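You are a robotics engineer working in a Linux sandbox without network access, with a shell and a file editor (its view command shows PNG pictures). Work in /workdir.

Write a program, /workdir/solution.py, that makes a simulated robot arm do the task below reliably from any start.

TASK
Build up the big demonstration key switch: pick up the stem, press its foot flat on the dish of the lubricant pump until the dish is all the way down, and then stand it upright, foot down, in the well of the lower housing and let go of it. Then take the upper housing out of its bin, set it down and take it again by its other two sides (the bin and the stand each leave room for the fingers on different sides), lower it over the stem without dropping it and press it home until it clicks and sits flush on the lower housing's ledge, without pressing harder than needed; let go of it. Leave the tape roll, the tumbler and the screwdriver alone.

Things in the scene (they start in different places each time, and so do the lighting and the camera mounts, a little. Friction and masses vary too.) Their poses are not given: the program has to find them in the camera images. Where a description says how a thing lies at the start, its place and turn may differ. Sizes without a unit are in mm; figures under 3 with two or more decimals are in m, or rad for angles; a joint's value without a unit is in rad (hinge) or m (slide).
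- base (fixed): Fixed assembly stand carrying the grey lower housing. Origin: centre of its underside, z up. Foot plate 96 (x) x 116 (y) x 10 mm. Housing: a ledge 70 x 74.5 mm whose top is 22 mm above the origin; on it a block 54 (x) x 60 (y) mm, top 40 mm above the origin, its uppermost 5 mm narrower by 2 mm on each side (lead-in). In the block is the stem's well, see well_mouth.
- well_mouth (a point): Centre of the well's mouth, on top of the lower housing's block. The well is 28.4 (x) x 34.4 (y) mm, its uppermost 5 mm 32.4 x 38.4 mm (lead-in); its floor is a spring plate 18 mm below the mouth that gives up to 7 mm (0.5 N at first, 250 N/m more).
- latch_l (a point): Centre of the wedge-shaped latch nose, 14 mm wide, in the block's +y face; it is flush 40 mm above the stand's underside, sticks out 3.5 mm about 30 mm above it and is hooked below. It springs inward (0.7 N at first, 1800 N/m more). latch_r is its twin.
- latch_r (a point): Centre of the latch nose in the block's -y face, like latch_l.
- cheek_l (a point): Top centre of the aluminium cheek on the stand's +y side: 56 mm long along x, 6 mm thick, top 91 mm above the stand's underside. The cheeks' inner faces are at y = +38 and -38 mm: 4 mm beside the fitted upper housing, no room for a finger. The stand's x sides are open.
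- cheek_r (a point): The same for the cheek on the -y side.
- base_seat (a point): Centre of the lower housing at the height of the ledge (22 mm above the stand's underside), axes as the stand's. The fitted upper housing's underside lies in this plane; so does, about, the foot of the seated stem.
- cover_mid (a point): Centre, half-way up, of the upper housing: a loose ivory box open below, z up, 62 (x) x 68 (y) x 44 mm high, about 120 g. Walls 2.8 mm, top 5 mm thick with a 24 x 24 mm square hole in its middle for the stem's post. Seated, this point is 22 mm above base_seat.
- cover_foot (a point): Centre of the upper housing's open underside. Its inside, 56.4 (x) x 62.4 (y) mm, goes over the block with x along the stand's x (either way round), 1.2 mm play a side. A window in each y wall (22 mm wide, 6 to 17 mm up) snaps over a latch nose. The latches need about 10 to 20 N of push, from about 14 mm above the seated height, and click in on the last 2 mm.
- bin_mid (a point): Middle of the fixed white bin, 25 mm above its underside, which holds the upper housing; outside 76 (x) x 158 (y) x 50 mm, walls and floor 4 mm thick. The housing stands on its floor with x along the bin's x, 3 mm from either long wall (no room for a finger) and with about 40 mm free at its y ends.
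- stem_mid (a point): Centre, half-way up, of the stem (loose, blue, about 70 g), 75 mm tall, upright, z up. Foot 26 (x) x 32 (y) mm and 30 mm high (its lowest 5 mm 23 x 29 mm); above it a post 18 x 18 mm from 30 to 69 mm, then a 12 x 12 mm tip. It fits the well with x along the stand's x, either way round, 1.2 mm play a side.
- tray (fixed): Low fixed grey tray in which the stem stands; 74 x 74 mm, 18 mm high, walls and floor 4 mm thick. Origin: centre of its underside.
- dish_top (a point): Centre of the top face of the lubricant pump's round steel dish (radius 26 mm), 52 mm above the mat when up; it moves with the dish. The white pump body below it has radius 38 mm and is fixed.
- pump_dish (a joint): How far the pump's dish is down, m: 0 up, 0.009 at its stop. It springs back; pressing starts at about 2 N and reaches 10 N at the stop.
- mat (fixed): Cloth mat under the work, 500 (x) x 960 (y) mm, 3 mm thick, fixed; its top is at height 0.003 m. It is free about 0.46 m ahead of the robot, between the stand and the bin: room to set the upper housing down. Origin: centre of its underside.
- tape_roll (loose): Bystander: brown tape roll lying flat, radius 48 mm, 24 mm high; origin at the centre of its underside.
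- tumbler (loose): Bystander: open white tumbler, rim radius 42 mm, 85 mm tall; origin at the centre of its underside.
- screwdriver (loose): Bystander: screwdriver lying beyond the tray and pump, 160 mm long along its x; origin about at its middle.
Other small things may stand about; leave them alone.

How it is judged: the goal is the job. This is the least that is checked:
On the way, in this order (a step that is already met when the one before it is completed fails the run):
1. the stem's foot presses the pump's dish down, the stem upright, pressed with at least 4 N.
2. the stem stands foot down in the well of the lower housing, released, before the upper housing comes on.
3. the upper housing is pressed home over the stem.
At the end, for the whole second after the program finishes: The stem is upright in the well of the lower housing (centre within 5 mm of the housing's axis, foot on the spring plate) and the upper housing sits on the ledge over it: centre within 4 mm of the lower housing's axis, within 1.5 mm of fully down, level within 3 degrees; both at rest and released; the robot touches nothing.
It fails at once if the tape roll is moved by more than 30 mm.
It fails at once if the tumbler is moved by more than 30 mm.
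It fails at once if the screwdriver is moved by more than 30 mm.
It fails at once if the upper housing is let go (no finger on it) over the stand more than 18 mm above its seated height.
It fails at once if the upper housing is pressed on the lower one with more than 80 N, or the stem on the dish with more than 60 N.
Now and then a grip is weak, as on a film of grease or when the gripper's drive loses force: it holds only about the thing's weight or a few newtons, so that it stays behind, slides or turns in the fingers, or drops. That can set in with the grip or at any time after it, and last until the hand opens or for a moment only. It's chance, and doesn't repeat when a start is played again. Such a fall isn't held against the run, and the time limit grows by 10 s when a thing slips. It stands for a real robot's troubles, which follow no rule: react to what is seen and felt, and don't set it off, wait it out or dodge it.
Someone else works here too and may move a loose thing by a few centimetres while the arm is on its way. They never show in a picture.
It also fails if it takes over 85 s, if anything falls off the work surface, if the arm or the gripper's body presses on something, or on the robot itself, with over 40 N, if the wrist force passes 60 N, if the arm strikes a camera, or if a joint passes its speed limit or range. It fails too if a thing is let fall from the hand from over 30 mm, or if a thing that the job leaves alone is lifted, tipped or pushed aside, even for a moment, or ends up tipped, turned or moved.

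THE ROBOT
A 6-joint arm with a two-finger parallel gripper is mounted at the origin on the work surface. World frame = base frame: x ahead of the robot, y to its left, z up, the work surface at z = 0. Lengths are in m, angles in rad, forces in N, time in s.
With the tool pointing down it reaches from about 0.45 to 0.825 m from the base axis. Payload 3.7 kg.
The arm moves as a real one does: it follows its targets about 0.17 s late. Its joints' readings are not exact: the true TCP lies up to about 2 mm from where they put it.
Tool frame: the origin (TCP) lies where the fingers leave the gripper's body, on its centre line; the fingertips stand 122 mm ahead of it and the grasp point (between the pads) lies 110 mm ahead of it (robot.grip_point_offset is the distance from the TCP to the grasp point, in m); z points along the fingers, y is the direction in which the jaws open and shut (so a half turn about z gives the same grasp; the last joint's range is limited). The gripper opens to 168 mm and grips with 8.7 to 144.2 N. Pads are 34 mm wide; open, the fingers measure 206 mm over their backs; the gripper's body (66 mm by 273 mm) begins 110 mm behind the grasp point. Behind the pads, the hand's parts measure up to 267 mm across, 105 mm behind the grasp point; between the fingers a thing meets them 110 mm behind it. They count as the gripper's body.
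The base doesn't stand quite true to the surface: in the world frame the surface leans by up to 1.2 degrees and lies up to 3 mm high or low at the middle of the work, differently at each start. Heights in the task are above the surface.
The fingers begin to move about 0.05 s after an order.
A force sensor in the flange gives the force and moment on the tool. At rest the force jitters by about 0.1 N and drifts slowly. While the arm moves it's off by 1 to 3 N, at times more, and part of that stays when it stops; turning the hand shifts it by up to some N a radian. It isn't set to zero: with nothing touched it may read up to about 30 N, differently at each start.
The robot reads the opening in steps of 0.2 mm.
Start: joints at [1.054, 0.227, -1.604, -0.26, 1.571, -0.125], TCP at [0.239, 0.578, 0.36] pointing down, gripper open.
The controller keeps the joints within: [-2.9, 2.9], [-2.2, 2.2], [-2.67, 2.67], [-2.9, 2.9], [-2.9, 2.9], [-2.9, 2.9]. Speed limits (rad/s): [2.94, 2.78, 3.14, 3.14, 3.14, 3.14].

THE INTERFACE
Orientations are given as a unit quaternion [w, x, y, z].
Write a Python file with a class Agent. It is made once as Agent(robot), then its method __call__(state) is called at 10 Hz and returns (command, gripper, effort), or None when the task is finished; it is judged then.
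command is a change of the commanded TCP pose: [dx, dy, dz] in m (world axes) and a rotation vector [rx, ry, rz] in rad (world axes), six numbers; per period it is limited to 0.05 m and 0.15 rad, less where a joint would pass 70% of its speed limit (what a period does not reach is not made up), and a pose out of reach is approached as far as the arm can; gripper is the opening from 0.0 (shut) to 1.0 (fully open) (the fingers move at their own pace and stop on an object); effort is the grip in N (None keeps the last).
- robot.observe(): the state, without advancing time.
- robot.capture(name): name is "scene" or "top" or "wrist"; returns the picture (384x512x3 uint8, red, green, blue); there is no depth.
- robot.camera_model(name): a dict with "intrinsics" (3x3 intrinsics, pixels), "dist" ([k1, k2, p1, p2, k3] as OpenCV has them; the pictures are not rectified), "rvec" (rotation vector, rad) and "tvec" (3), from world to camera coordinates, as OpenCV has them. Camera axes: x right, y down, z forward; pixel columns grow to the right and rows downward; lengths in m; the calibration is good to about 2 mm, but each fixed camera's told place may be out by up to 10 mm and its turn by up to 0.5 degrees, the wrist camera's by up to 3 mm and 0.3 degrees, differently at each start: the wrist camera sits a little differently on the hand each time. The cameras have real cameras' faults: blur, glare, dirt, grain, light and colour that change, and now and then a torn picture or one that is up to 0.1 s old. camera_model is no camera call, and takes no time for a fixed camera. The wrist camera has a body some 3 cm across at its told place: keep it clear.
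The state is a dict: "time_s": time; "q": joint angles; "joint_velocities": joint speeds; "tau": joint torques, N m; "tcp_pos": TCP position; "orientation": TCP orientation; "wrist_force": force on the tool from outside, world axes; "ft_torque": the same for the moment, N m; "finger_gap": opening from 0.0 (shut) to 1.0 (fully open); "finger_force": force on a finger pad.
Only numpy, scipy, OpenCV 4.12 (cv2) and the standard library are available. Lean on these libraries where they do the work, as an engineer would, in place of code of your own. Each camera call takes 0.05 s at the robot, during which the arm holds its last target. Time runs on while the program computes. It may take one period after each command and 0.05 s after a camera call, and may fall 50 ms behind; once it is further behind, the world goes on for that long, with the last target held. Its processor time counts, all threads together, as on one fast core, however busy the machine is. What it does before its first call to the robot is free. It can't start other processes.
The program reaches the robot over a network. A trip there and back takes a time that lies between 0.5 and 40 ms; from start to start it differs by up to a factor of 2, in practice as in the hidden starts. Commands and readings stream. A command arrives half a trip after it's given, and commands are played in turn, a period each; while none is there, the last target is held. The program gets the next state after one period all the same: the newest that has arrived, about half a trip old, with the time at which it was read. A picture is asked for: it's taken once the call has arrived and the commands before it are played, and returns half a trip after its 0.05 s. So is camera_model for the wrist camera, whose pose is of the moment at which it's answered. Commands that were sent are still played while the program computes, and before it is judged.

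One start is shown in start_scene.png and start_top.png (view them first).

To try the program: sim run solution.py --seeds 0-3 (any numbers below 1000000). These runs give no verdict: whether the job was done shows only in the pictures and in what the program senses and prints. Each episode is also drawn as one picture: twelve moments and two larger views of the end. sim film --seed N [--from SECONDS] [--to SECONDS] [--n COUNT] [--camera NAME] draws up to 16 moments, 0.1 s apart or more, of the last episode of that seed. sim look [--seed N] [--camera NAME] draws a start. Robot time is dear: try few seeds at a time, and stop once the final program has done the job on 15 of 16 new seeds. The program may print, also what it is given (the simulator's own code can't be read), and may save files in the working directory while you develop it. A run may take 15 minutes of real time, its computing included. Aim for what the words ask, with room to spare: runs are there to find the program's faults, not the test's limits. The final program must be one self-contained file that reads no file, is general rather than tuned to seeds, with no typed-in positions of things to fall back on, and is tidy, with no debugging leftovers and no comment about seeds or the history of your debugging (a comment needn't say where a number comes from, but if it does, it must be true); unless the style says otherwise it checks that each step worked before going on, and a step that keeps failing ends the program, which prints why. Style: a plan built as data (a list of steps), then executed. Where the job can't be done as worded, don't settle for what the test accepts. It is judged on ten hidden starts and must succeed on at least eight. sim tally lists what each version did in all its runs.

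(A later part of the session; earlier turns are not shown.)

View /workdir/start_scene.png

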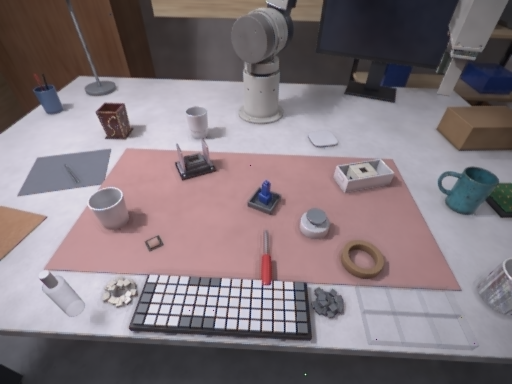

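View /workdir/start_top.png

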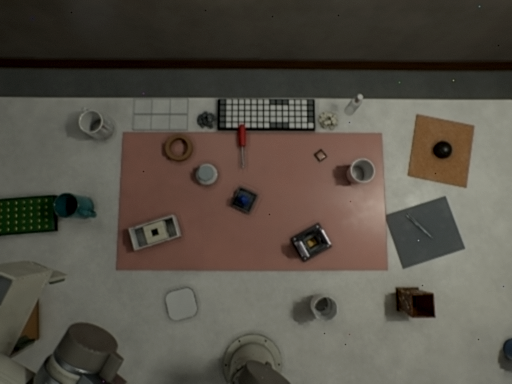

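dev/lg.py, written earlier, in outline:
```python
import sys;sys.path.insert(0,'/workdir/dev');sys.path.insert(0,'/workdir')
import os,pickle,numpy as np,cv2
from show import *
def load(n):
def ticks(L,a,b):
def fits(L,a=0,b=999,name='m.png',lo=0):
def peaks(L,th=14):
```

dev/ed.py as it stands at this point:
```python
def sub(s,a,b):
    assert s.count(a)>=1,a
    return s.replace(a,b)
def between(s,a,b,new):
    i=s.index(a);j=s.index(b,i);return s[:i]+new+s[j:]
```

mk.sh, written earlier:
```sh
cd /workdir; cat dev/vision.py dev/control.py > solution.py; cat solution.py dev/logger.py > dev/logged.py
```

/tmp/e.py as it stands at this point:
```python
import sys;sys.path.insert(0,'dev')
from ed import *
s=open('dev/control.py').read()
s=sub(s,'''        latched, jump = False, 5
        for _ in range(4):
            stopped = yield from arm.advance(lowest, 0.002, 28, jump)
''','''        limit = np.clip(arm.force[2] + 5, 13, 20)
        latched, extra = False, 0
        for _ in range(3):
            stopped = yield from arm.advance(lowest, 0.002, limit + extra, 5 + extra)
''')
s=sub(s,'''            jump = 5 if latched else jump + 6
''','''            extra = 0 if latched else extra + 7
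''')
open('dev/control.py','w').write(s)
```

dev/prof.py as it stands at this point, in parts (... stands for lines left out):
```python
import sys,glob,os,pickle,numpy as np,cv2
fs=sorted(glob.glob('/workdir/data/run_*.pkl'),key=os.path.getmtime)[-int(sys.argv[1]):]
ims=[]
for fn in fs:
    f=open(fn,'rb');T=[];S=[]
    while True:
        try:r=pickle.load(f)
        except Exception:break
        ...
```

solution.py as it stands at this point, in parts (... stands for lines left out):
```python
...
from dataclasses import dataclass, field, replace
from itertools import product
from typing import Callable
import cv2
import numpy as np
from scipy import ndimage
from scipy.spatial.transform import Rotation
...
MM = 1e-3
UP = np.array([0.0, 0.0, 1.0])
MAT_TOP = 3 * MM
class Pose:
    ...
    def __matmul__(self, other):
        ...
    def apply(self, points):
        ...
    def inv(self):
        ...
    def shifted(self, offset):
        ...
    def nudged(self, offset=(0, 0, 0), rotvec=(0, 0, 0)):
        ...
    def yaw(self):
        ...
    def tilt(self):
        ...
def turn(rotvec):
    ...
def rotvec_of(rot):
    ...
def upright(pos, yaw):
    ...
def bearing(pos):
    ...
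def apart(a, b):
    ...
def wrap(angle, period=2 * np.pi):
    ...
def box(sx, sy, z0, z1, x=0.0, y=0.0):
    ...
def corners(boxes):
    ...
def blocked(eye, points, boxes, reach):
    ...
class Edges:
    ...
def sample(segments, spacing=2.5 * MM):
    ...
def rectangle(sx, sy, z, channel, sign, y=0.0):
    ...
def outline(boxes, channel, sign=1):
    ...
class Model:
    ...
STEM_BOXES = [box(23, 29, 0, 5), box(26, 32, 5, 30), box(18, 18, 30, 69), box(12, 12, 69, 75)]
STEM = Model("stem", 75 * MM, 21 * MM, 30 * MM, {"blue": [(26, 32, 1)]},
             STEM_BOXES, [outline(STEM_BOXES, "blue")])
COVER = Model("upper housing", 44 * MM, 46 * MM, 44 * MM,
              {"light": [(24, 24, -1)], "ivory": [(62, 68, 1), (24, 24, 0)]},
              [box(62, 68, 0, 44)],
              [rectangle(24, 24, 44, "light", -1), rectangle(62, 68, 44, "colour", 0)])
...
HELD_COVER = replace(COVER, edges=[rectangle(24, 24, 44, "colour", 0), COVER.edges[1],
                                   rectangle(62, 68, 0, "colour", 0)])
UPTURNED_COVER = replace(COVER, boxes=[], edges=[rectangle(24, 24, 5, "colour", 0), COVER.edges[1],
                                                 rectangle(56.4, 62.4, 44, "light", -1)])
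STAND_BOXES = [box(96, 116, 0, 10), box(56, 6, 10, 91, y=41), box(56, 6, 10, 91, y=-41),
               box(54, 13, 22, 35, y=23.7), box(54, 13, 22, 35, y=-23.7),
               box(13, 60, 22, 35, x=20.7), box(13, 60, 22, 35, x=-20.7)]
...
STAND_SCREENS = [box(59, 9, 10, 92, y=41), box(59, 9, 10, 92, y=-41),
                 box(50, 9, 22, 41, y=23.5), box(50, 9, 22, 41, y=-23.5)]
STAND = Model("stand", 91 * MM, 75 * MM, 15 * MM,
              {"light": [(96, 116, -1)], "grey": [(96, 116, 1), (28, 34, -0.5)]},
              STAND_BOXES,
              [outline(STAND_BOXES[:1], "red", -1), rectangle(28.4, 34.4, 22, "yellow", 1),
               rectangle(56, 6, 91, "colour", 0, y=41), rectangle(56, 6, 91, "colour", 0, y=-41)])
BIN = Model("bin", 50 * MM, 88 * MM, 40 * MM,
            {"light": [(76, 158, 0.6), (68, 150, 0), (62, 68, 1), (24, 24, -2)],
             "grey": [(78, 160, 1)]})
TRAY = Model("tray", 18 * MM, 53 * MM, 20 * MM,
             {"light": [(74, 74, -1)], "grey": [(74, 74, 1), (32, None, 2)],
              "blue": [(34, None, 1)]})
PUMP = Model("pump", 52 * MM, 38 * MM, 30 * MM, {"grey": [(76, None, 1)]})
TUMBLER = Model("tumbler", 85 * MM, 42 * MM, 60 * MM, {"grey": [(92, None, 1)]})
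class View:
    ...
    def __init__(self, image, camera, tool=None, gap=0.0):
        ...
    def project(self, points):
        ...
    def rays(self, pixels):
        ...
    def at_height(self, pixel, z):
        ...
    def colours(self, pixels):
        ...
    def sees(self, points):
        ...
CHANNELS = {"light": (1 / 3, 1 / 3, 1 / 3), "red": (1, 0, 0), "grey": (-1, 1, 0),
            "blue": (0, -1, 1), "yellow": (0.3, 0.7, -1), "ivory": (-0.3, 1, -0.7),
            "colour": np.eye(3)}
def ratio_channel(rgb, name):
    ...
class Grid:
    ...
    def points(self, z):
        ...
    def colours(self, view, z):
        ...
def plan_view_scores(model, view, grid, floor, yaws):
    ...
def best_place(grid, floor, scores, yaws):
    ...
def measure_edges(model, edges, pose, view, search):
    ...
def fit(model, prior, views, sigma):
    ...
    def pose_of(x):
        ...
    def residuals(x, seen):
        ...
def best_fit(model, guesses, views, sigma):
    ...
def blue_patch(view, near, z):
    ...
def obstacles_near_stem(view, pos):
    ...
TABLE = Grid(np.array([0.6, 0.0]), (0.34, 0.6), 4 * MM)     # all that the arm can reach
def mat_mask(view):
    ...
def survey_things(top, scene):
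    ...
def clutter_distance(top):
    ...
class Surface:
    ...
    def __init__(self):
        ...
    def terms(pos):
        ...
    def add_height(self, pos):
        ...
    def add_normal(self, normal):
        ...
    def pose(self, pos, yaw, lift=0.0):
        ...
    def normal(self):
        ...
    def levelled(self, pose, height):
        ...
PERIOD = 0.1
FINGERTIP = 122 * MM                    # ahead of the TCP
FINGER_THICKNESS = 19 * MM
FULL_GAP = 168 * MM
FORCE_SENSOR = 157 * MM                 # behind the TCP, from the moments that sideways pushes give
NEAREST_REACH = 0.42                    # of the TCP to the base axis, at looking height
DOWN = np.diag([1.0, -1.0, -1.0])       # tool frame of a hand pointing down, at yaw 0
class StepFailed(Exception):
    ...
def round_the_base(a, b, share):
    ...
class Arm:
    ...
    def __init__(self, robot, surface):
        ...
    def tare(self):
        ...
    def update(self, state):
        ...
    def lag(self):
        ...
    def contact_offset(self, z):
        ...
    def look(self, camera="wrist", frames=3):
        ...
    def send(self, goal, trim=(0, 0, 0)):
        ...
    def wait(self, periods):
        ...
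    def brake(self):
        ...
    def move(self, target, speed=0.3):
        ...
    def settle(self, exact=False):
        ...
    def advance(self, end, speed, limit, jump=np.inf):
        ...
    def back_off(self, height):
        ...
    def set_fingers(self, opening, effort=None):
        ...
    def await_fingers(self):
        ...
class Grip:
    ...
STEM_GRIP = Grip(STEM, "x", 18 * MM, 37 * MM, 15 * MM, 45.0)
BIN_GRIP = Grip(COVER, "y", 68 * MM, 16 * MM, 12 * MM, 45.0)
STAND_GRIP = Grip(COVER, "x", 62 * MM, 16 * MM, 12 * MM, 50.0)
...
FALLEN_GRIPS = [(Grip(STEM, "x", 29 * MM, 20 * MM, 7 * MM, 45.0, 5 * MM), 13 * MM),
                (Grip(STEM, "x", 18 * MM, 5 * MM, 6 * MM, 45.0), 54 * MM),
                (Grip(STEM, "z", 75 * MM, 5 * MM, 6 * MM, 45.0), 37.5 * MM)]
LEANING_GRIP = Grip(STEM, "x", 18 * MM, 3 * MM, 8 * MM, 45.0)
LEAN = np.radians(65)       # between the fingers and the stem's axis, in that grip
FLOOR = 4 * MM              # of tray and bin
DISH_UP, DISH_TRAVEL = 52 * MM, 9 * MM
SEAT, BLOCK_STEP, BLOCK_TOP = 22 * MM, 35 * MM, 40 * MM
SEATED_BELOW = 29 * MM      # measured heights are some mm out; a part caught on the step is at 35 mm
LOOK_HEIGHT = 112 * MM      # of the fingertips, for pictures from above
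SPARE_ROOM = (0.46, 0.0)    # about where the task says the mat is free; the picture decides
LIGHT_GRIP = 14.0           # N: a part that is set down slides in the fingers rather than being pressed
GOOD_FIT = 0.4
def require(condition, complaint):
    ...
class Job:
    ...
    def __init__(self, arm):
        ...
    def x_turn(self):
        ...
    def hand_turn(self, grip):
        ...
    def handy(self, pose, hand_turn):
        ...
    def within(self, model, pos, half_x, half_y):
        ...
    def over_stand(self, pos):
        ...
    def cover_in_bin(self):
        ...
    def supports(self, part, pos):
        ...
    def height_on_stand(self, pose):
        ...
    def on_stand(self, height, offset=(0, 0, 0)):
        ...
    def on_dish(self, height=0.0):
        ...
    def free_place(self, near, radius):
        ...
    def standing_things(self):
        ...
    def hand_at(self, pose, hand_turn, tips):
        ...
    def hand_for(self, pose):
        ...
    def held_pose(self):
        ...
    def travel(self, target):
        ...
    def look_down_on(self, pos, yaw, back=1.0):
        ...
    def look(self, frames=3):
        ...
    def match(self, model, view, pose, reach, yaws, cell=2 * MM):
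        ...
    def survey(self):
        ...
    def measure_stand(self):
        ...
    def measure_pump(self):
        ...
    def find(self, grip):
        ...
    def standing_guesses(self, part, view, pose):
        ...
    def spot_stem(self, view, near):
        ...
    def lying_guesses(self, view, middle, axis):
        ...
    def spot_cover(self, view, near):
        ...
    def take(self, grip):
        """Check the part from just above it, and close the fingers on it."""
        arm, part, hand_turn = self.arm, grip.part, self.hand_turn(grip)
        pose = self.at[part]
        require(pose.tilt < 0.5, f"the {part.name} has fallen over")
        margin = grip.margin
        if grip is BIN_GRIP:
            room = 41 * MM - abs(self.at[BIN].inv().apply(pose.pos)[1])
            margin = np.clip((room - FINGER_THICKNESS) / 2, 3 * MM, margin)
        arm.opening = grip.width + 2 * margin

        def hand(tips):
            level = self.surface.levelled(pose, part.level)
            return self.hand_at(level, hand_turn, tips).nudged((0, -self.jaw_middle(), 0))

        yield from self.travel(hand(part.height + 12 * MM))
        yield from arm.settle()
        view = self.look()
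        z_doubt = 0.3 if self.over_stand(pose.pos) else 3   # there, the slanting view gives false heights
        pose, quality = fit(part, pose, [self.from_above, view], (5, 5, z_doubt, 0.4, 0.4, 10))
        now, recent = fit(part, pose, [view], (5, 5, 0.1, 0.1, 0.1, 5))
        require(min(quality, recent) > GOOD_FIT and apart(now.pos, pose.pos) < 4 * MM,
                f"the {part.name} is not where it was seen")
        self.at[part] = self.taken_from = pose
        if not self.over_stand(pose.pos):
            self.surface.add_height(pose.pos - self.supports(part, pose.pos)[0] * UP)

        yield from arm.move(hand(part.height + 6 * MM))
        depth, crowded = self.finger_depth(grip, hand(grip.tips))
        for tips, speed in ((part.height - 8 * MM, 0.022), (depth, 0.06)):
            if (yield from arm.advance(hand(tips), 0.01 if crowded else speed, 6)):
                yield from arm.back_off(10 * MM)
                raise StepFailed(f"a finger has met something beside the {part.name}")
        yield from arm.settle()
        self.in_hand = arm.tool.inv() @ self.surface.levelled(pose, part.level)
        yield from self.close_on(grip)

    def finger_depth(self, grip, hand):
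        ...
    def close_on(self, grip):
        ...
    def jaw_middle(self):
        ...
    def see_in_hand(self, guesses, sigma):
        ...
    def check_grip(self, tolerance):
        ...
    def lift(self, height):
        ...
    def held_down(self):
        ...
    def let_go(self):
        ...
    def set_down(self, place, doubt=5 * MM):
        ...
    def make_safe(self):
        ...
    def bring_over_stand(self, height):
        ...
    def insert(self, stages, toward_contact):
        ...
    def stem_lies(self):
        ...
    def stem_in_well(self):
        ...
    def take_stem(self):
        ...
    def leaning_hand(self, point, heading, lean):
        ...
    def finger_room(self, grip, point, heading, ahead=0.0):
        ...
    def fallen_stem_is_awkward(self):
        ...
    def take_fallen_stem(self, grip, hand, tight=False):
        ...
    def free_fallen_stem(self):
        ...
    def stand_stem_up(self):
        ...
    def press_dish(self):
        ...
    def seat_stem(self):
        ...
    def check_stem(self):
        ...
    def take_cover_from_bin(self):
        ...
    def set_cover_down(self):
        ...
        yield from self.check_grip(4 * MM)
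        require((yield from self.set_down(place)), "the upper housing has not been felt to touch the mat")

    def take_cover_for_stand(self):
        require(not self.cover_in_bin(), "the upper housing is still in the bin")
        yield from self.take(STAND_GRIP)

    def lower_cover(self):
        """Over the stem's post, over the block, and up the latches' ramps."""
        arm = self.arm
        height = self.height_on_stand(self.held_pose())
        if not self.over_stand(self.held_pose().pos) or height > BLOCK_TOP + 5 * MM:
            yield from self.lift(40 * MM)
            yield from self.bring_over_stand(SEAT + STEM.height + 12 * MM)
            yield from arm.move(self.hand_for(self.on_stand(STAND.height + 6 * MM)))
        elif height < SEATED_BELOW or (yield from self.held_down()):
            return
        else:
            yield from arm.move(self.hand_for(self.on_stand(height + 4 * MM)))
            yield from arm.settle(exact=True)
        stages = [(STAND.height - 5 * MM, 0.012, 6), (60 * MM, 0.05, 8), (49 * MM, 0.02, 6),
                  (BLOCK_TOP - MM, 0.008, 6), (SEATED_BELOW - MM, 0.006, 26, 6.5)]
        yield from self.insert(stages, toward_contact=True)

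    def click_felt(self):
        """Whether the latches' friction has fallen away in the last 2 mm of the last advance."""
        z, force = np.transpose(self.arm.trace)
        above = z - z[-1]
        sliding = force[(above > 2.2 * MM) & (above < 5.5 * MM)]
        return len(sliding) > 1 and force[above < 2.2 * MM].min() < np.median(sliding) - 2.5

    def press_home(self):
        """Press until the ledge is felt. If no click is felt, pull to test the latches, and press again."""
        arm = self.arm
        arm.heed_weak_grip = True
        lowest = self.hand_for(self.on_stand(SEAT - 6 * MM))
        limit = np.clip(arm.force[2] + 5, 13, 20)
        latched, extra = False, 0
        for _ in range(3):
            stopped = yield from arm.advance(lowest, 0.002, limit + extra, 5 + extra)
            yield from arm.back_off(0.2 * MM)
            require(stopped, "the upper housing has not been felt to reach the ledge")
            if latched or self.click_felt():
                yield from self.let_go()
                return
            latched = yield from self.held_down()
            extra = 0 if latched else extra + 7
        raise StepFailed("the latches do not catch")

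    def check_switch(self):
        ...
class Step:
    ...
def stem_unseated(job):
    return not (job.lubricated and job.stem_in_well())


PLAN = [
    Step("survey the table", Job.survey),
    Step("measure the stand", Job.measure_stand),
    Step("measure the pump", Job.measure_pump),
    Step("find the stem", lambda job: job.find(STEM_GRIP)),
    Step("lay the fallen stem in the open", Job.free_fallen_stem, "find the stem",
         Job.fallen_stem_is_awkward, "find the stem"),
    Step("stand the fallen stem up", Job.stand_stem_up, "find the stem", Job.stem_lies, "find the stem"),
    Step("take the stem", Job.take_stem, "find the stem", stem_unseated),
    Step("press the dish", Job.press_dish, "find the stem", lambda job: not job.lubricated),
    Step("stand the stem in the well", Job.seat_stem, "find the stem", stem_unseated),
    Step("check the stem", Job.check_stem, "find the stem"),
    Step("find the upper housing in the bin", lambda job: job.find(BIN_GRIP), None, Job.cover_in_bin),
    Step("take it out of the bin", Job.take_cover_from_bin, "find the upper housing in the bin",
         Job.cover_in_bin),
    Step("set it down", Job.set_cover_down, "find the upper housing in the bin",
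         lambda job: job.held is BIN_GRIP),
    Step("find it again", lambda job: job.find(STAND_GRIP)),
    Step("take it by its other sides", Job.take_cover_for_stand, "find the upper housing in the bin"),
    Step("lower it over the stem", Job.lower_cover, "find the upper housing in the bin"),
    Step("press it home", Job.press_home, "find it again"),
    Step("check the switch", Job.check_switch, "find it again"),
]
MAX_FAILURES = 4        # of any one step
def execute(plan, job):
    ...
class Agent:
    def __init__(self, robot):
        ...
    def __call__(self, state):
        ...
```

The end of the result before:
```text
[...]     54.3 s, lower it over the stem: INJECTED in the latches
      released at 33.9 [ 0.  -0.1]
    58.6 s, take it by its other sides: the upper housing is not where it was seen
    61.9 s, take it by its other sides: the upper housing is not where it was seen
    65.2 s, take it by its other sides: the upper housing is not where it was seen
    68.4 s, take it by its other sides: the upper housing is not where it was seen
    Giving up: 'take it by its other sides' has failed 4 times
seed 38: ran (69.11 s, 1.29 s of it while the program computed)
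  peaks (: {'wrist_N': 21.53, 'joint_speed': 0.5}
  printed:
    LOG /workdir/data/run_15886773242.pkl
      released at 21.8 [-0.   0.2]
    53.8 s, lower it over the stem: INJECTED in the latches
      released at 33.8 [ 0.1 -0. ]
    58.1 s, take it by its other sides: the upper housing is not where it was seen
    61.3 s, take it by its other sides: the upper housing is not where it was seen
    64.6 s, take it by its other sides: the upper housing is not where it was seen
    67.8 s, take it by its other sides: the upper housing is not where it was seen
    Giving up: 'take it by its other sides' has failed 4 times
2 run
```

```bash
cd /workdir && python3 -c "
import sys;sys.path.insert(0,'dev');from lg import *
for n in ('736018','773242'):
  L=load(n); fl(L,53,59); fits(L,53,59,name='m%s.png'%n)
import cv2;a=[cv2.imread('m%s.png'%n) for n in ('736018','773242')];w=min(i.shape[1] for i in a);cv2.imwrite('m.png',np.vstack([i[:,:w] for i in a]))
"
```

View /workdir/m.png

```text
upper [18] 54.8 (1.5, 1.5, 3, 3, 3, 1) [-0.03  0.    0.7 ] [ 517.5  -188.02   37.9 ] yaw 11.3 q 1.00
upper [18] 54.8 (1.5, 1.5, 3, 3, 3, 1) [-0.6  -0.49 -5.16] [ 517.03 -188.43   46.04] yaw 11.0 q 0.96
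upper [18] 54.8 (1.5, 1.5, 3, 3, 3, 1) [-0.34 -0.23 -2.36] [ 517.24 -188.22   41.84] yaw 11.1 q 1.00
upper [18] 54.8 (1.5, 1.5, 3, 3, 3, 1) [0.19 0.01 3.21] [ 517.73 -188.06   33.41] yaw 11.4 q 1.00
upper [18] 54.8 (1.5, 1.5, 3, 3, 3, 1) [-0.44 -0.82 -1.67] [ 517.32 -189.25   21.54] yaw 11.6 q 0.36
upper [18] 54.8 (1.5, 1.5, 3, 3, 3, 1) [-0.46 -0.25  0.41] [ 517.2  -188.82   15.62] yaw 11.7 q 0.25
upper [18] 54.8 (1.5, 1.5, 3, 3, 3, 1) [-0.66  0.56  1.1 ] [ 516.86 -188.26    6.29] yaw 11.7 q 0.19
upper [19] 57.0 (8, 8, 2, 0.4, 0.4, 10) [-0.16  1.91 -4.17] [ 516.91 -186.32   90.83] yaw 11.5 q 0.60
upper [19] 57.0 (8, 8, 2, 0.4, 0.4, 10) [ 0.36 -0.   -0.35] [ 517.36 -187.74   94.68] yaw 101.2 q 0.28
upper [19] 57.0 (8, 8, 2, 0.4, 0.4, 10) [-0.53  0.53 -3.11] [ 516.86 -187.68   52.92] yaw 11.6 q 0.96
upper [19] 57.0 (8, 8, 2, 0.4, 0.4, 10) [0.03 0.18 0.86] [ 517.29 -188.03   56.89] yaw 101.6 q 0.90
upper [19] 57.0 (8, 8, 2, 0.4, 0.4, 10) [-0.6   0.08  0.35] [ 516.9  -188.05   39.39] yaw 11.5 q 0.99
upper [19] 57.0 (8, 8, 2, 0.4, 0.4, 10) [-4.36  1.07 -2.2 ] [ 517.31 -192.55   36.92] yaw 101.4 q 0.64
upper [19] 57.0 (8, 8, 2, 0.4, 0.4, 10) [-0.67 -0.12  2.33] [ 516.87 -188.21   28.37] yaw 11.6 q 1.00
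upper [19] 57.0 (8, 8, 2, 0.4, 0.4, 10) [-5.03  0.71 -0.75] [ 517.81 -193.08   25.39] yaw 102.0 q 0.75
upper [19] 57.0 (3, 3, 2, 0.4, 0.4, 5) [ 0.02 -0.01  2.11] [ 516.89 -188.18   30.48] yaw 11.6 q 0.53
upper [19] 57.0 (3, 3, 2, 0.4, 0.4, 5) [-4.68 -0.19 -0.88] [ 518.01 -192.77   27.57] yaw 101.9 q 0.41
upper [19, 20] 58.6 (5, 5, 0.3, 0.4, 0.4, 10) [ 0.15 -0.09  0.07] [ 517.04 -188.27   28.44] yaw 11.8 q 0.74
upper [20] 58.6 (5, 5, 0.1, 0.1, 0.1, 5) [ 0.49 -5.07  0.  ] [ 518.56 -193.12   28.54] yaw 11.5 q 0.78
upper [18] 54.3 (1.5, 1.5, 3, 3, 3, 1) [-0.07 -0.03  0.59] [442.15 173.22  33.21] yaw 7.6 q 1.00
upper [18] 54.3 (1.5, 1.5, 3, 3, 3, 1) [ 0.71  0.6  -6.3 ] [442.81 174.02  40.31] yaw 7.7 q 1.00
upper [18] 54.3 (1.5, 1.5, 3, 3, 3, 1) [ 0.18  0.24 -2.26] [442.35 173.56  37.35] yaw 7.5 q 0.94
upper [18] 54.3 (1.5, 1.5, 3, 3, 3, 1) [-0.35 -0.01  2.83] [441.89 173.15  28.45] yaw 7.6 q 0.95
upper [18] 54.3 (1.5, 1.5, 3, 3, 3, 1) [-0.04  0.28  0.07] [442.18 173.37  18.69] yaw 7.4 q 0.32
upper [18] 54.3 (1.5, 1.5, 3, 3, 3, 1) [-0.24 -0.34  0.61] [442.1  172.65  11.24] yaw 7.7 q 0.19
upper [18] 54.3 (1.5, 1.5, 3, 3, 3, 1) [ 1.15 -0.23 -2.8 ] [443.51 172.8   -2.18] yaw 8.0 q 0.22
upper [19] 56.4 (8, 8, 2, 0.4, 0.4, 10) [-1.14 -2.65 -1.64] [441.26 170.59  90.02] yaw 7.5 q 0.54
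upper [19] 56.4 (8, 8, 2, 0.4, 0.4, 10) [-0.11  2.76 -0.36] [439.32 172.91  91.27] yaw 98.1 q 0.38
upper [19] 56.4 (8, 8, 2, 0.4, 0.4, 10) [-0.09 -0.67 -3.42] [442.12 172.56  49.21] yaw 7.6 q 0.88
upper [19] 56.4 (8, 8, 2, 0.4, 0.4, 10) [-0.29 -0.16  0.65] [442.31 173.02  53.28] yaw 97.5 q 0.88
upper [19] 56.4 (8, 8, 2, 0.4, 0.4, 10) [-0.1  -0.37  0.03] [442.09 172.85  35.66] yaw 7.7 q 0.97
upper [19] 56.4 (8, 8, 2, 0.4, 0.4, 10) [ 4.22 -0.57 -2.31] [442.16 177.46  33.26] yaw 96.8 q 0.53
upper [19] 56.4 (8, 8, 2, 0.4, 0.4, 10) [-0.13 -0.1   2.21] [442.04 173.1   24.83] yaw 7.7 q 0.99
upper [19] 56.4 (8, 8, 2, 0.4, 0.4, 10) [ 2.95  0.11 -1.37] [441.67 176.08  21.22] yaw 97.6 q 0.68
upper [19] 56.4 (3, 3, 2, 0.4, 0.4, 5) [ 0.   -0.06  1.81] [442.05 173.07  26.64] yaw 7.7 q 0.49
upper [19] 56.4 (3, 3, 2, 0.4, 0.4, 5) [ 5.45 -0.01 -1.58] [441.32 178.49  23.18] yaw 97.6 q 0.37
upper [19, 20] 58.1 (5, 5, 0.3, 0.4, 0.4, 10) [-0.29  0.04  0.09] [441.75 173.11  24.92] yaw 7.7 q 0.78
upper [20] 58.1 (5, 5, 0.1, 0.1, 0.1, 5) [-0.46  4.37  0.  ] [440.71 177.37  24.87] yaw 7.2 q 0.82
```

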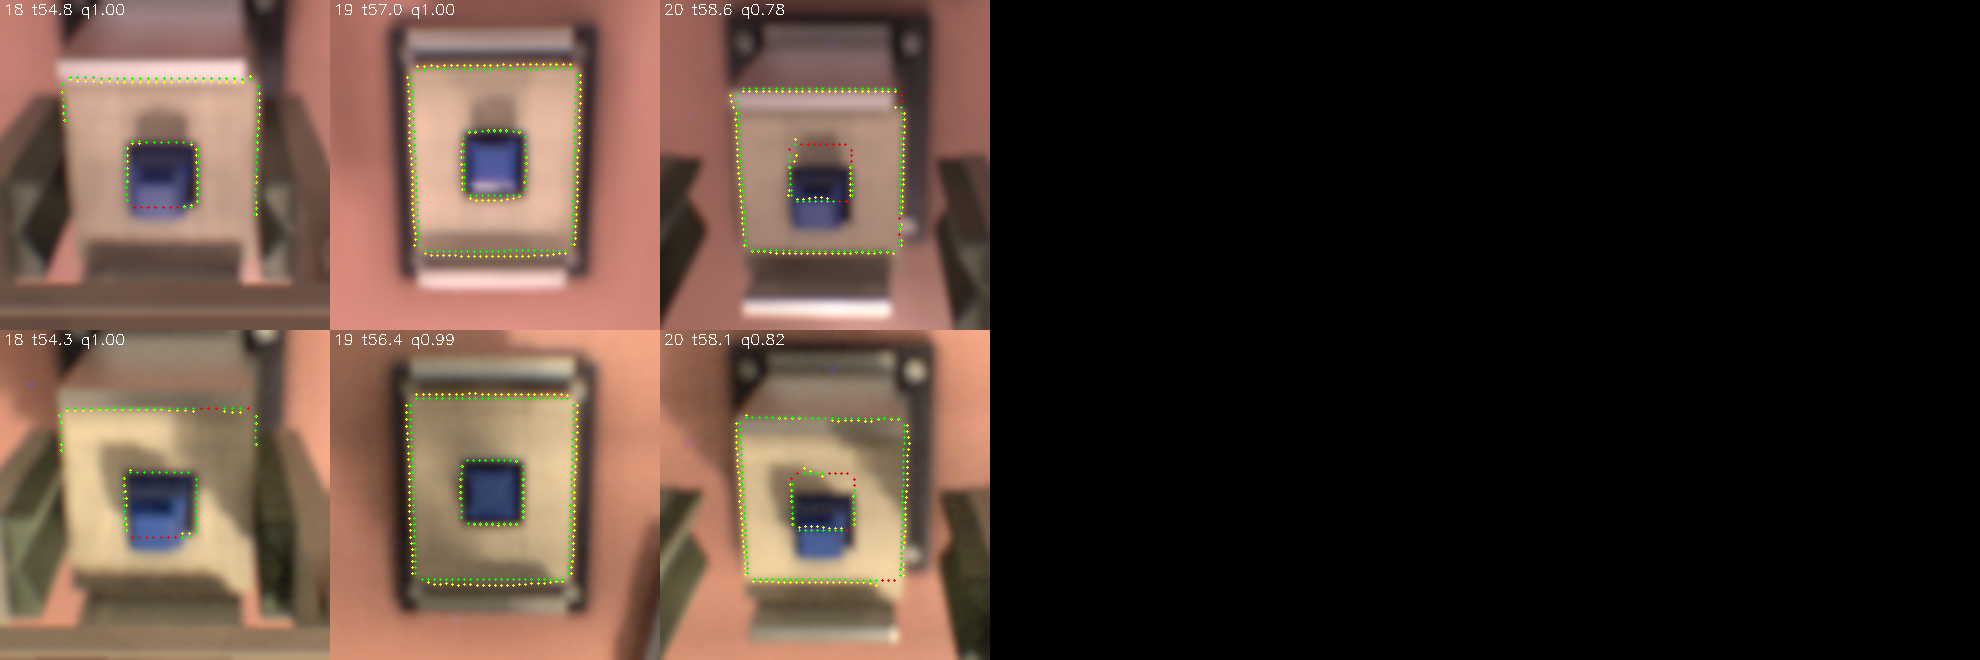

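```bash
cd /workdir && cat > /tmp/e.py <<'E'
import sys;sys.path.insert(0,'dev')
from ed import *
s=open('dev/control.py').read()
s=between(s,'        z_doubt =','        now, recent','''        guesses = self.standing_guesses(part, self.from_above, pose)
        pose, quality = best_fit(part, guesses, [self.from_above, view], (5, 5, 3, 0.4, 0.4, 10))
''')
s=sub(s,'''        require(min(quality, recent) > GOOD_FIT and apart(now.pos, pose.pos) < 4 * MM,
                f"the {part.name} is not where it was seen")''','''        unmoved = apart(now.pos, pose.pos) < 4 * MM or self.over_stand(pose.pos)
        require(min(quality, recent) > GOOD_FIT and unmoved, f"the {part.name} is not where it was seen")''')
s=between(s,'    def lower_cover(self):','    def click_felt','''    def lower_cover(self):
        """Over the stem's post, over the block, and up the latches' ramps.

        The height of a housing taken again on the stand may be a centimetre out: it is felt for.
        """
        arm = self.arm
        on_stand = self.over_stand(self.held_pose().pos)
        if on_stand and (yield from self.held_down()):
            return
        height = self.height_on_stand(self.held_pose())
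        if on_stand and height < BLOCK_TOP + 10 * MM:
            yield from arm.move(self.hand_for(self.on_stand(height)))
            yield from arm.settle(exact=True)
            stages = [(SEATED_BELOW - MM, 0.0035, 26, 6.5)]
        else:
            yield from self.lift(40 * MM)
            yield from self.bring_over_stand(SEAT + STEM.height + 12 * MM)
            yield from arm.move(self.hand_for(self.on_stand(STAND.height + 6 * MM)))
            stages = [(STAND.height - 5 * MM, 0.012, 6), (60 * MM, 0.05, 8), (49 * MM, 0.02, 6),
                      (BLOCK_TOP - MM, 0.008, 6), (SEATED_BELOW - MM, 0.006, 26, 6.5)]
        yield from self.insert(stages, toward_contact=True)

''')
s=sub(s,'lowest = self.hand_for(self.on_stand(SEAT - 6 * MM))','lowest = self.hand_for(self.on_stand(SEAT - 13 * MM))')
open('dev/control.py','w').write(s)
E
python3 /tmp/e.py
sh dev/mk.sh; cat dev/logged.py dev/inj2.py > dev/repress.py; sim run dev/repress.py --seeds 37-38 | grep -v drawn | sed 's/forces smoothed.*limit)//; s/survey th.*lower it /.../'
```

```text
seed 37: ran (103.36 s, 1.43 s of it while the program computed)
  peaks (: {'wrist_N': 54.68, 'joint_speed': 0.49}
  printed:
    LOG /workdir/data/run_16013587693.pkl
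      released at 21.8 [-0.1 -0.2]
    34.9 s, take it out of the bin: the grip has gone weak
    53.0 s, lower it over the stem: the grip has gone weak
    66.3 s, lower it over the stem: INJECTED in the latches
      released at 34.0 [ 0.1 -0.2]
      held down False 74.2
      released at 25.0 [ 0.4 -0.2]
    81.4 s, check the switch: the upper housing does not sit on the ledge
      held down True 87.8
      no click at 90.0
      held down True 90.3
      released at 33.0 [0.1 1. ]
    ... 86.4 | press it  87.8 | check the 90.8
    bias [-0.5 -0.4 -0.6 -0.9] final z 28.6
    92.1 s, check the switch: INJECTED final
      held down True 97.8
      no click at 98.5
      held down True 99.2
      released at 29.3 [1.6 0.8]
    ... 97.2 | press it  97.8 | check the 100.8
    bias [-0.5 -0.4 -0.6 -0.9] final z 28.2
    102.0 s: the switch is assembled
seed 38: stopped at 85.00 s: out of time (85.0 s, 1.36 s of it while the program computed)
  peaks (: {'wrist_N': 47.25, 'joint_speed': 0.5}
  printed:
    LOG /workdir/data/run_16013579005.pkl
      released at 21.8 [0.1 0. ]
    54.3 s, lower it over the stem: INJECTED in the latches
      released at 33.8 [0.2 0. ]
      held down False 62.1
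      released at 22.5 [-0.6  0.2]
    ... 60.7 | press it  64.9 | check the 68.4
    bias [0.4 1.  0.5 0.7] final z 22.8
    69.7 s, check the switch: INJECTED final
    74.9 s, lower it over the stem: the grip has gone weak
      released at 22.3 [-1. -0.]
      held down True 81.7
      no click at 82.5
      held down True 83.0
      released at 23.5 [1.1 0.7]
2 run
```

```bash
cd /workdir && python3 -c "
import sys;sys.path.insert(0,'dev');from lg import *
for n,a,b in (('587693',86.5,90.9),('579005',80,85)):
  L=load(n); peaks(L)
  for st,g,z,o in L['ticks']:
    if a<=st['time_s']<=b: print('%.2f'%st['time_s'],g*1e3,(st['tcp_pos']-g)*1e3,st['wrist_force']-z)
L=load('587693');fl(L,80,82);fits(L,80,104)
"
```

View /workdir/m.png

```text
{'press the dish': (19, 19.8), 'set it down': (22, 46.2), 'press it home': (34, 97.8), 'lower it over the stem': (33, 97.7)}
86.59 [ 516.06 -185.82  174.46] [-0.03  0.49  0.01] [ 7.56 -0.84 -3.67]
86.69 [ 516.19 -185.81  174.76] [-0.18  0.56 -0.14] [ 8.61 -0.62 -4.71]
86.79 [ 516.34 -185.81  175.06] [-0.37  0.64 -0.23] [ 9.42 -0.63 -4.71]
86.89 [ 516.53 -185.8   175.36] [-0.58  0.71 -0.35] [11.3  -1.28 -5.84]
86.99 [ 516.74 -185.8   175.66] [-0.81  0.72 -0.52] [12.74 -1.54 -8.11]
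87.09 [ 516.95 -185.79  175.96] [-0.97  0.7  -0.74] [12.45 -1.76 -9.42]
87.19 [ 517.14 -185.79  176.26] [-1.08  0.66 -0.99] [11.43 -1.15 -9.78]
87.29 [ 517.29 -185.78  176.56] [-1.12  0.6  -1.26] [ 9.49 -0.35 -9.03]
87.39 [ 517.39 -185.78  176.86] [-1.13  0.55 -1.54] [ 7.42  0.82 -8.44]
87.49 [ 517.47 -185.77  177.16] [-1.09  0.47 -1.81] [ 5.76  0.93 -8.71]
87.59 [ 517.52 -185.77  177.46] [-1.03  0.4  -2.09] [ 4.71  1.24 -9.76]
87.69 [ 517.52 -185.77  174.9 ] [-0.91  0.33  0.5 ] [  3.12   1.35 -11.6 ]
87.79 [ 517.52 -185.76  174.7 ] [-0.75  0.15  0.79] [  1.47   2.46 -17.56]
87.89 [ 517.49 -185.76  174.5 ] [-0.47 -0.44  1.12] [ -3.6    2.06 -11.11]
87.99 [ 517.42 -185.65  174.3 ] [ 0.22 -0.93  0.92] [-5.43  7.76 -1.95]
88.09 [ 517.34 -185.51  174.1 ] [ 0.71 -1.07  0.74] [-6.16  9.   -0.43]
88.19 [ 517.25 -185.37  173.9 ] [ 0.95 -1.22  0.79] [-6.72  9.51 -0.11]
88.29 [ 517.12 -185.2   173.7 ] [ 1.14 -1.38  0.95] [-8.21 10.79 -0.55]
88.39 [ 517.01 -185.04  173.5 ] [ 1.31 -1.47  1.17] [-7.68  9.82 -1.36]
88.49 [ 516.93 -184.94  173.3 ] [ 1.37 -1.46  1.4 ] [-5.98  7.29 -1.46]
88.59 [ 516.89 -184.87  173.1 ] [ 1.34 -1.43  1.62] [-3.91  5.92 -0.56]
88.69 [ 516.89 -184.82  172.9 ] [ 1.26 -1.37  1.83] [-2.05  4.45  0.09]
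88.79 [ 516.89 -184.81  172.7 ] [ 1.14 -1.25  2.03] [ 0.63  2.73 -0.44]
88.89 [ 516.89 -184.81  172.5 ] [ 0.66 -1.04  2.02] [ 0.19  0.19 -0.62]
88.99 [ 516.89 -184.82  172.3 ] [ 0.3 -0.7  2.1] [ 1.11 -1.46  2.27]
89.09 [ 516.89 -184.84  172.1 ] [ 0.14 -0.3   2.27] [ 1.35 -2.86  5.49]
89.19 [ 516.89 -184.87  171.9 ] [ 0.06 -0.03  2.47] [ 1.3  -3.46  7.43]
89.29 [ 516.89 -184.91  171.7 ] [0.02 0.1  2.68] [ 0.95 -3.78  7.99]
89.39 [ 516.89 -184.95  171.5 ] [-0.01  0.19  2.89] [ 0.59 -3.83  8.72]
89.49 [ 516.9  -184.99  171.3 ] [-0.05  0.27  3.1 ] [ 0.39 -3.81  9.57]
89.59 [ 516.9  -185.03  171.1 ] [-0.08  0.34  3.3 ] [-0.03 -3.68  9.89]
89.69 [ 516.9  -185.07  170.9 ] [-0.12  0.41  3.5 ] [-0.4  -3.79 10.38]
89.79 [ 516.9 -185.1  170.7] [-0.15  0.46  3.69] [-1.53 -3.43 12.1 ]
89.89 [ 516.9  -185.1   174.54] [-0.15  0.45 -0.2 ] [-3.65 -2.56 16.43]
89.99 [ 516.84 -185.09  174.84] [-0.1   0.46 -0.53] [-4.91 -1.95 19.94]
90.09 [ 516.84 -185.1   175.14] [-0.34  0.72 -0.69] [ 2.06 -2.48  4.36]
90.19 [ 516.84 -185.1   174.41] [-0.97  1.4   0.5 ] [ 16.57 -12.39 -21.18]
90.29 [ 517.42 -185.48  174.21] [-1.65  1.81  1.11] [ 31.03 -21.08 -37.34]
90.39 [ 517.42 -185.48  175.52] [-1.66  1.81 -0.2 ] [ 33.1  -21.95 -38.88]
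90.49 [ 517.42 -185.48  175.52] [-1.6   1.79 -0.25] [ 15.65 -12.73 -18.59]
90.59 [ 517.42 -185.48  175.52] [-1.52  1.79 -0.25] [ 0.33 -0.38  0.56]
90.69 [ 517.42 -185.48  175.52] [-1.81  2.13 -0.41] [ 0.3  -0.74 -1.05]
90.79 [ 517.39 -185.4   180.07] [-1.52  2.02 -4.44] [ 0.23 -0.21 -0.49]
90.89 [ 517.31 -185.18  191.44] [ -1.21   1.75 -15.54] [ 0.32  0.07 -0.15]
{'press the dish': (22, 19.5), 'set it down': (23, 40.2), 'press it home': (28, 81.7), 'lower it over the stem': (23, 81.6)}
80.01 [439.8  174.65 168.36] [-0.26  0.18 13.21] [-0.88 -0.95  0.33]
80.11 [439.83 174.58 162.36] [ 0.3   0.37 17.23] [-0.29 -0.05  1.36]
80.21 [439.84 174.56 160.36] [ 0.32  0.24 13.96] [-0.05 -0.03  1.33]
80.31 [439.84 174.56 160.36] [-0.13 -0.1   7.09] [-0.65 -0.11  0.32]
80.41 [439.84 174.56 160.36] [-0.76 -0.43  1.55] [-0.24 -0.28 -0.96]
80.51 [439.84 174.56 160.36] [-0.75 -0.51 -0.18] [-0.24 -0.8  -0.04]
80.61 [439.84 174.56 160.36] [-0.24 -0.41  0.39] [0. 0. 0.]
80.71 [439.84 174.56 160.36] [-0.08 -0.37  0.58] [ 0.16 -0.54 -0.55]
80.81 [439.84 174.56 160.36] [-0.05 -0.36  0.63] [ 0.32 -0.4  -0.35]
80.91 [439.84 174.56 160.36] [ 0.15 -0.37  0.9 ] [-0.44  1.51 -3.84]
81.01 [439.84 174.56 160.36] [ 0.11 -0.41  0.89] [ 1.02 -0.1  -1.15]
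81.11 [439.84 174.56 160.66] [ 0.11 -0.41  0.6 ] [ 1.    0.01 -1.25]
81.21 [439.84 174.56 160.96] [ 0.1  -0.41  0.29] [ 2.46  0.36 -0.59]
81.31 [439.97 174.57 161.26] [-0.04 -0.43  0.07] [ 8.28  0.61 -5.08]
81.41 [440.11 174.57 161.56] [-0.21 -0.44  0.01] [ 9.27  0.54 -5.82]
81.51 [440.3  174.57 161.86] [-0.42 -0.45 -0.  ] [11.67  0.87 -7.05]
81.61 [440.3  174.57 161.55] [-0.42 -0.46  0.5 ] [ 17.45   2.   -15.14]
81.71 [440.66 174.59 161.35] [-0.71 -0.47  0.78] [ 19.63   3.15 -19.52]
81.81 [440.98 174.6  161.15] [-1.   -0.46  0.99] [ 17.79   2.28 -18.08]
81.91 [441.18 174.59 160.95] [-1.18 -0.45  1.18] [ 12.29   0.99 -14.11]
82.01 [441.18 174.59 160.75] [-1.1  -0.42  1.23] [ 1.22 -0.33 -2.33]
82.11 [441.18 174.59 160.55] [-0.8  -0.35  1.11] [ 0.41 -0.43 -1.38]
82.21 [441.19 174.59 160.35] [-0.35 -0.25  0.93] [ 0.39  0.06 -1.56]
82.31 [441.17 174.59 160.15] [ 0.03 -0.16  0.89] [-2.76 -0.02  3.98]
82.41 [441.17 174.59 161.23] [ 0.36 -0.08 -0.2 ] [-6.49 -1.27 10.62]
82.51 [441.02 174.59 161.53] [ 0.68 -0.05 -0.51] [-9.33 -1.94 16.14]
82.61 [440.99 174.59 161.83] [ 0.77 -0.04 -0.77] [-3.45 -0.43  5.96]
82.71 [440.99 174.6  162.13] [ 0.59 -0.09 -1.03] [ 0.16 -0.54 -1.7 ]
82.81 [440.99 174.6  162.43] [ 0.51 -0.01 -0.78] [-0.17 -0.43 -1.21]
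82.91 [440.99 174.6  161.65] [0.4  0.08 0.5 ] [  5.65  -0.56 -12.31]
83.01 [441.21 174.6  161.45] [0.09 0.07 0.89] [ 12.79   0.72 -23.64]
83.11 [441.27 174.59 161.25] [-0.02  0.07  1.08] [  5.27  -0.03 -16.87]
83.21 [441.29 174.59 161.05] [-0.07  0.09  1.19] [  3.04  -0.28 -11.53]
83.31 [441.3  174.59 160.85] [0.   0.14 1.26] [-1.92 -1.46 -4.82]
83.41 [441.3  174.59 160.65] [0.17 0.19 1.37] [-1.  -1.6 -3.9]
83.51 [441.3  174.59 160.45] [0.33 0.23 1.48] [-0.63 -1.35 -2.7 ]
83.61 [441.3  174.58 160.25] [0.44 0.28 1.57] [-0.35 -0.73 -1.93]
83.71 [441.3  174.58 160.05] [0.35 0.33 1.53] [ 0.26 -0.66 -1.17]
83.81 [441.3  174.58 159.85] [0.08 0.28 1.35] [-0.19 -0.3  -1.03]
83.91 [441.25 174.58 159.65] [0.04 0.26 1.41] [-4.38 -1.34  8.3 ]
84.01 [441.25 174.58 161.24] [ 0.    0.26 -0.2 ] [-7.8  -1.86 13.92]
84.11 [441.25 174.58 161.24] [-0.03  0.25 -0.21] [-10.97  -2.73  20.42]
84.21 [441.25 174.58 161.24] [-0.12  0.22 -0.2 ] [ 0.26 -0.78 -0.9 ]
84.31 [441.25 174.58 161.24] [-0.42  0.16 -0.11] [ 0.11 -0.35 -0.37]
84.41 [441.24 174.64 166.5 ] [-0.46  0.03 -5.07] [-0.04 -0.27 -0.33]
84.51 [441.22 174.79 179.63] [ -0.48  -0.29 -18.12] [ 0.04 -0.26  0.07]
84.61 [441.19 174.98 196.71] [ -1.45  -0.82 -34.52] [ 0.28 -0.48 -1.58]
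84.71 [441.16 175.18 213.79] [ -1.86  -1.13 -45.31] [-1.06  0.28 -2.81]
84.81 [441.14 175.33 226.92] [ -1.28  -1.15 -45.01] [ 0.6   1.12 -1.49]
84.91 [441.13 175.38 232.18] [ -0.39  -1.02 -32.89] [1.15 0.55 0.57]
upper [25] 81.4 (0.7, 0.7, 4, 0.4, 0.4, 2) [-0.33  0.83  7.67] [ 517.05 -187.28   33.6 ] yaw 11.6 q 0.75
```

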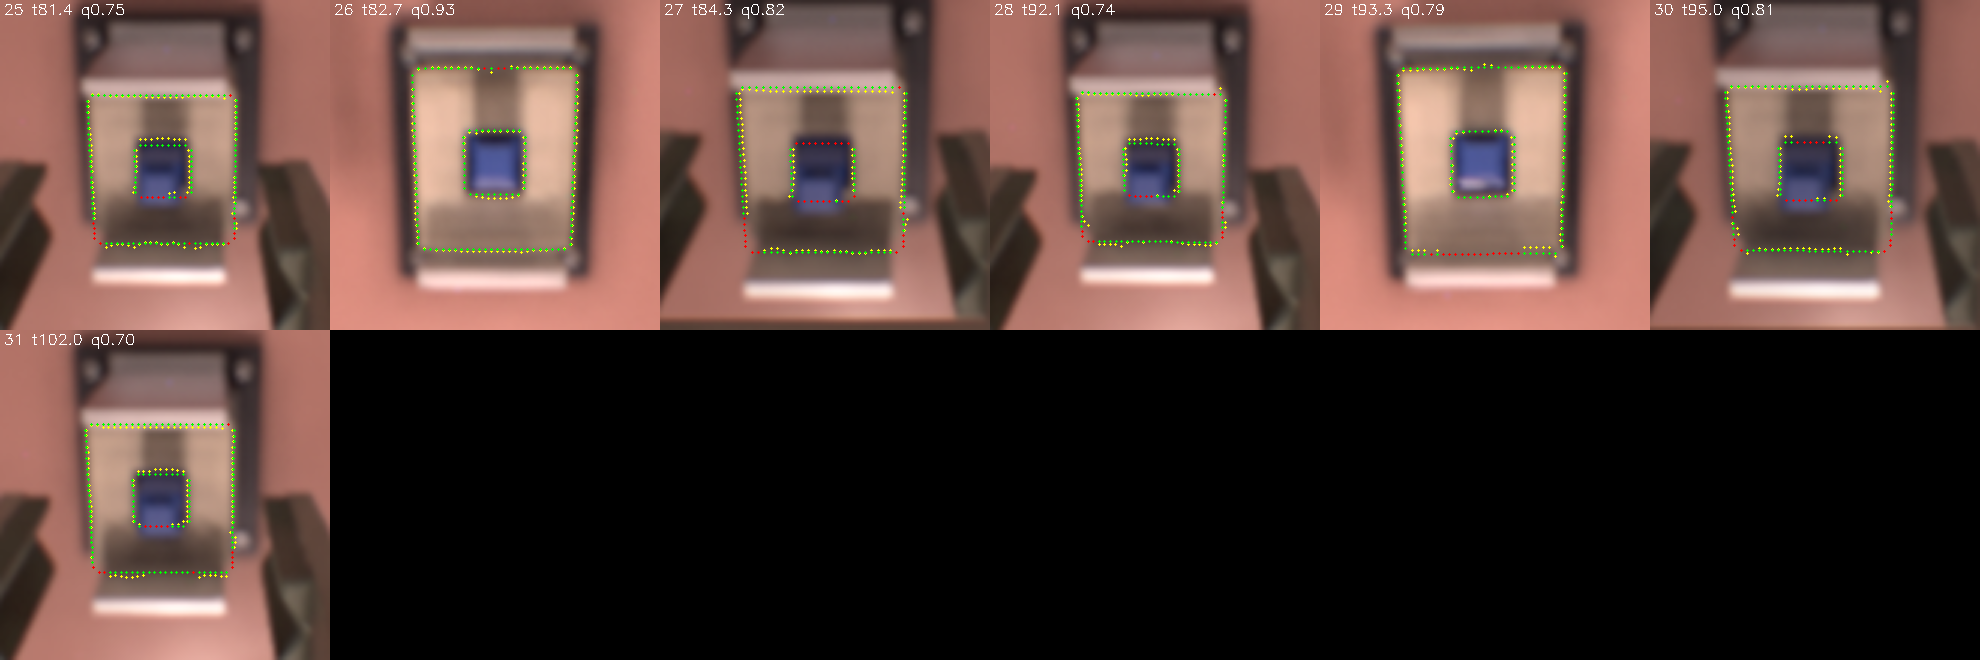

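```bash
cd /workdir && cat > dev/chk.py <<'E'
import sys;sys.path.insert(0,'dev');from lg import *
import glob
from dataclasses import replace
fs=sorted(glob.glob('/workdir/data/run_*.pkl'),key=os.path.getmtime)[-20:]
e=V.COVER.edges[1];k=abs(e.tangents[:,1])>.5
XS=V.Edges(e.points[k],e.tangents[k],'colour',sign=0)
M1=replace(V.COVER,edges=[V.COVER.edges[0],XS])
M2=replace(V.COVER,edges=[V.HELD_COVER.edges[0],XS])
for fn in fs:
    L=load(fn[-10:-4]);st=[V.Pose(*f[4]) for f in L['fits'] if f[0]=='stand'][-1]
    vs=[f[2][-1] for f in L['fits'] if f[0].startswith('upper') and f[3]==(0.7,0.7,4,0.4,0.4,2)]
    if fn[-10:-4] in('736018','773242','587693','579005'):
        t=[s[0] for s in L['steps'] if s[1].startswith('take it by')]
        vs+=[[v.n if hasattr(v,'n') else i for i,v in enumerate(L['views']) if v.t>x][0] for x in t if x>54][:2]
    for n in vs:
        v=L['views'][n];v.occluders+=[(st,V.STAND_SCREENS),(st.nudged((0,0,.022)),[V.box(22,22,44,76)])]
        out=''
        for M in (V.COVER,M1,M2):
            for h in (.022,.035):
                p,q=V.fit(M,st.nudged((0,0,h)),[v],(0.7,0.7,4,0.4,0.4,2));out+=' %5.1f/%.2f'%(st.inv().apply(p.pos)[2]*1e3,q)
            out+=' |'
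        print(fn[-10:-4],'%5.1f'%v.t,out)
E
python3 dev/chk.py
```

```text
664603  56.3   23.1/0.85  26.4/0.79 |  24.5/0.90  28.2/0.90 |  23.3/0.89  28.2/0.90 |
664603  56.3   23.1/0.85  26.4/0.79 |  24.5/0.90  28.2/0.90 |  23.3/0.89  28.2/0.90 |
664603  56.3   23.1/0.85  26.4/0.79 |  24.5/0.90  28.2/0.90 |  23.3/0.89  28.2/0.90 |
632751  57.2   23.6/1.00  25.9/1.00 |  24.3/1.00  28.1/0.97 |  24.3/1.00  28.1/0.96 |
632751  57.2   23.6/1.00  25.9/1.00 |  24.3/1.00  28.1/0.97 |  24.3/1.00  28.1/0.96 |
632751  57.2   23.6/1.00  25.9/1.00 |  24.3/1.00  28.1/0.97 |  24.3/1.00  28.1/0.96 |
607042  60.8   21.5/0.83  35.9/0.73 |  22.4/0.98  26.2/0.95 |  22.4/0.98  26.2/0.94 |
607042  60.8   21.5/0.83  35.9/0.73 |  22.4/0.98  26.2/0.95 |  22.4/0.98  26.2/0.94 |
607042  60.8   21.5/0.83  35.9/0.73 |  22.4/0.98  26.2/0.95 |  22.4/0.98  26.2/0.94 |
548293  66.6   20.5/0.94  35.9/0.81 |  23.7/0.94  27.7/0.90 |  23.3/0.93  26.9/0.90 |
548293  66.6   20.5/0.94  35.9/0.81 |  23.7/0.94  27.7/0.90 |  23.3/0.93  26.9/0.90 |
548293  66.6   20.5/0.94  35.9/0.81 |  23.7/0.94  27.7/0.90 |  23.3/0.93  26.9/0.90 |
063635  64.0   23.5/0.83  37.9/0.57 |  23.5/0.98  27.2/0.98 |  23.6/0.98  27.4/0.98 |
063635  64.0   23.5/0.83  37.9/0.57 |  23.5/0.98  27.2/0.98 |  23.6/0.98  27.4/0.98 |
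063635  64.0   23.5/0.83  37.9/0.57 |  23.5/0.98  27.2/0.98 |  23.6/0.98  27.4/0.98 |
002916  59.6   21.8/1.00  24.2/1.00 |  21.8/1.00  25.6/0.98 |  21.8/1.00  25.5/0.98 |
002916  59.6   21.8/1.00  24.2/1.00 |  21.8/1.00  25.6/0.98 |  21.8/1.00  25.5/0.98 |
002916  59.6   21.8/1.00  24.2/1.00 |  21.8/1.00  25.6/0.98 |  21.8/1.00  25.5/0.98 |
526431  79.1   21.1/0.74  32.7/0.76 |  21.2/0.97  25.5/0.93 |  21.2/0.97  25.6/0.93 |
526431  79.1   21.1/0.74  32.7/0.76 |  21.2/0.97  25.5/0.93 |  21.2/0.97  25.6/0.93 |
526431  79.1   21.1/0.74  32.7/0.76 |  21.2/0.97  25.5/0.93 |  21.2/0.97  25.6/0.93 |
019359  77.5   23.4/0.77  35.6/0.82 |  24.1/0.97  27.8/0.92 |  24.0/0.97  27.8/0.92 |
019359  77.5   23.4/0.77  35.6/0.82 |  24.1/0.97  27.8/0.92 |  24.0/0.97  27.8/0.92 |
019359  77.5   23.4/0.77  35.6/0.82 |  24.1/0.97  27.8/0.92 |  24.0/0.97  27.8/0.92 |
019359  84.9   22.9/0.75  35.5/0.75 |  24.0/0.94  27.8/0.93 |  24.0/0.96  27.8/0.93 |
019359  84.9   22.9/0.75  35.5/0.75 |  24.0/0.94  27.8/0.93 |  24.0/0.96  27.8/0.93 |
019359  84.9   22.9/0.75  35.5/0.75 |  24.0/0.94  27.8/0.93 |  24.0/0.96  27.8/0.93 |
641029  57.5   23.3/0.73  36.2/0.80 |  23.8/0.94  27.4/0.89 |  23.8/0.94  27.5/0.87 |
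752233  59.9   21.5/0.76  35.1/0.80 |  22.2/0.91  26.1/0.85 |  22.2/0.91  26.0/0.87 |
611817  61.6   22.1/0.98  25.0/0.98 |  23.9/0.99  27.6/0.95 |  24.0/0.99  27.8/0.95 |
606121  61.1   26.6/0.81  29.2/0.73 |  22.0/0.93  25.9/0.92 |  22.0/0.93  25.9/0.92 |
101418  57.6   22.2/0.78  35.6/0.73 |  23.2/0.93  27.0/0.91 |  23.3/0.93  27.2/0.90 |
963771  60.0   22.9/0.80  26.6/0.77 |  23.3/0.92  27.1/0.91 |  23.2/0.92  27.1/0.89 |
165377  69.3   25.0/1.00  27.1/1.00 |  24.2/1.00  29.0/0.98 |  24.2/1.00  29.0/0.98 |
736018  58.6   16.3/0.78  32.3/0.79 |  25.7/0.81  32.2/0.90 |  25.7/0.81  32.2/0.90 |
736018  61.9   16.5/0.80  39.0/0.72 |  25.9/0.91  32.2/0.90 |  25.8/0.81  32.3/0.89 |
773242  58.1   19.7/0.62  33.2/0.93 |  28.1/0.98  33.9/0.97 |  28.0/0.98  34.0/0.97 |
773242  61.3   19.1/0.63  33.0/0.90 |  28.0/0.97  33.8/0.97 |  28.0/0.97  33.7/0.97 |
579005  69.7   22.7/0.91  36.2/0.80 |  23.6/0.95  28.0/0.88 |  23.5/0.94  27.9/0.89 |
579005  58.5   18.6/0.58  32.3/0.88 |  28.0/0.96  32.7/0.98 |  27.9/0.96  32.7/0.98 |
579005  72.6   22.1/0.80  34.0/0.81 |  23.5/0.93  26.9/0.89 |  23.7/0.93  26.9/0.87 |
587693  81.4   29.6/0.74  32.8/0.78 |  22.8/0.92  26.3/0.90 |  22.4/0.92  26.2/0.90 |
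587693  92.1   28.3/0.74  31.3/0.74 |  22.7/0.90  26.6/0.88 |  22.8/0.91  26.5/0.88 |
587693 102.0   28.5/0.70  32.1/0.69 |  23.2/0.91  27.4/0.84 |  23.4/0.90  27.3/0.89 |
587693  56.6   12.2/0.40  35.6/0.13 |  12.2/0.40  35.6/0.13 |  15.6/0.48  34.0/0.22 |
587693  70.6   18.4/0.84  32.3/0.69 |  26.0/0.91  32.3/0.91 |  25.9/0.91  32.4/0.90 |
```

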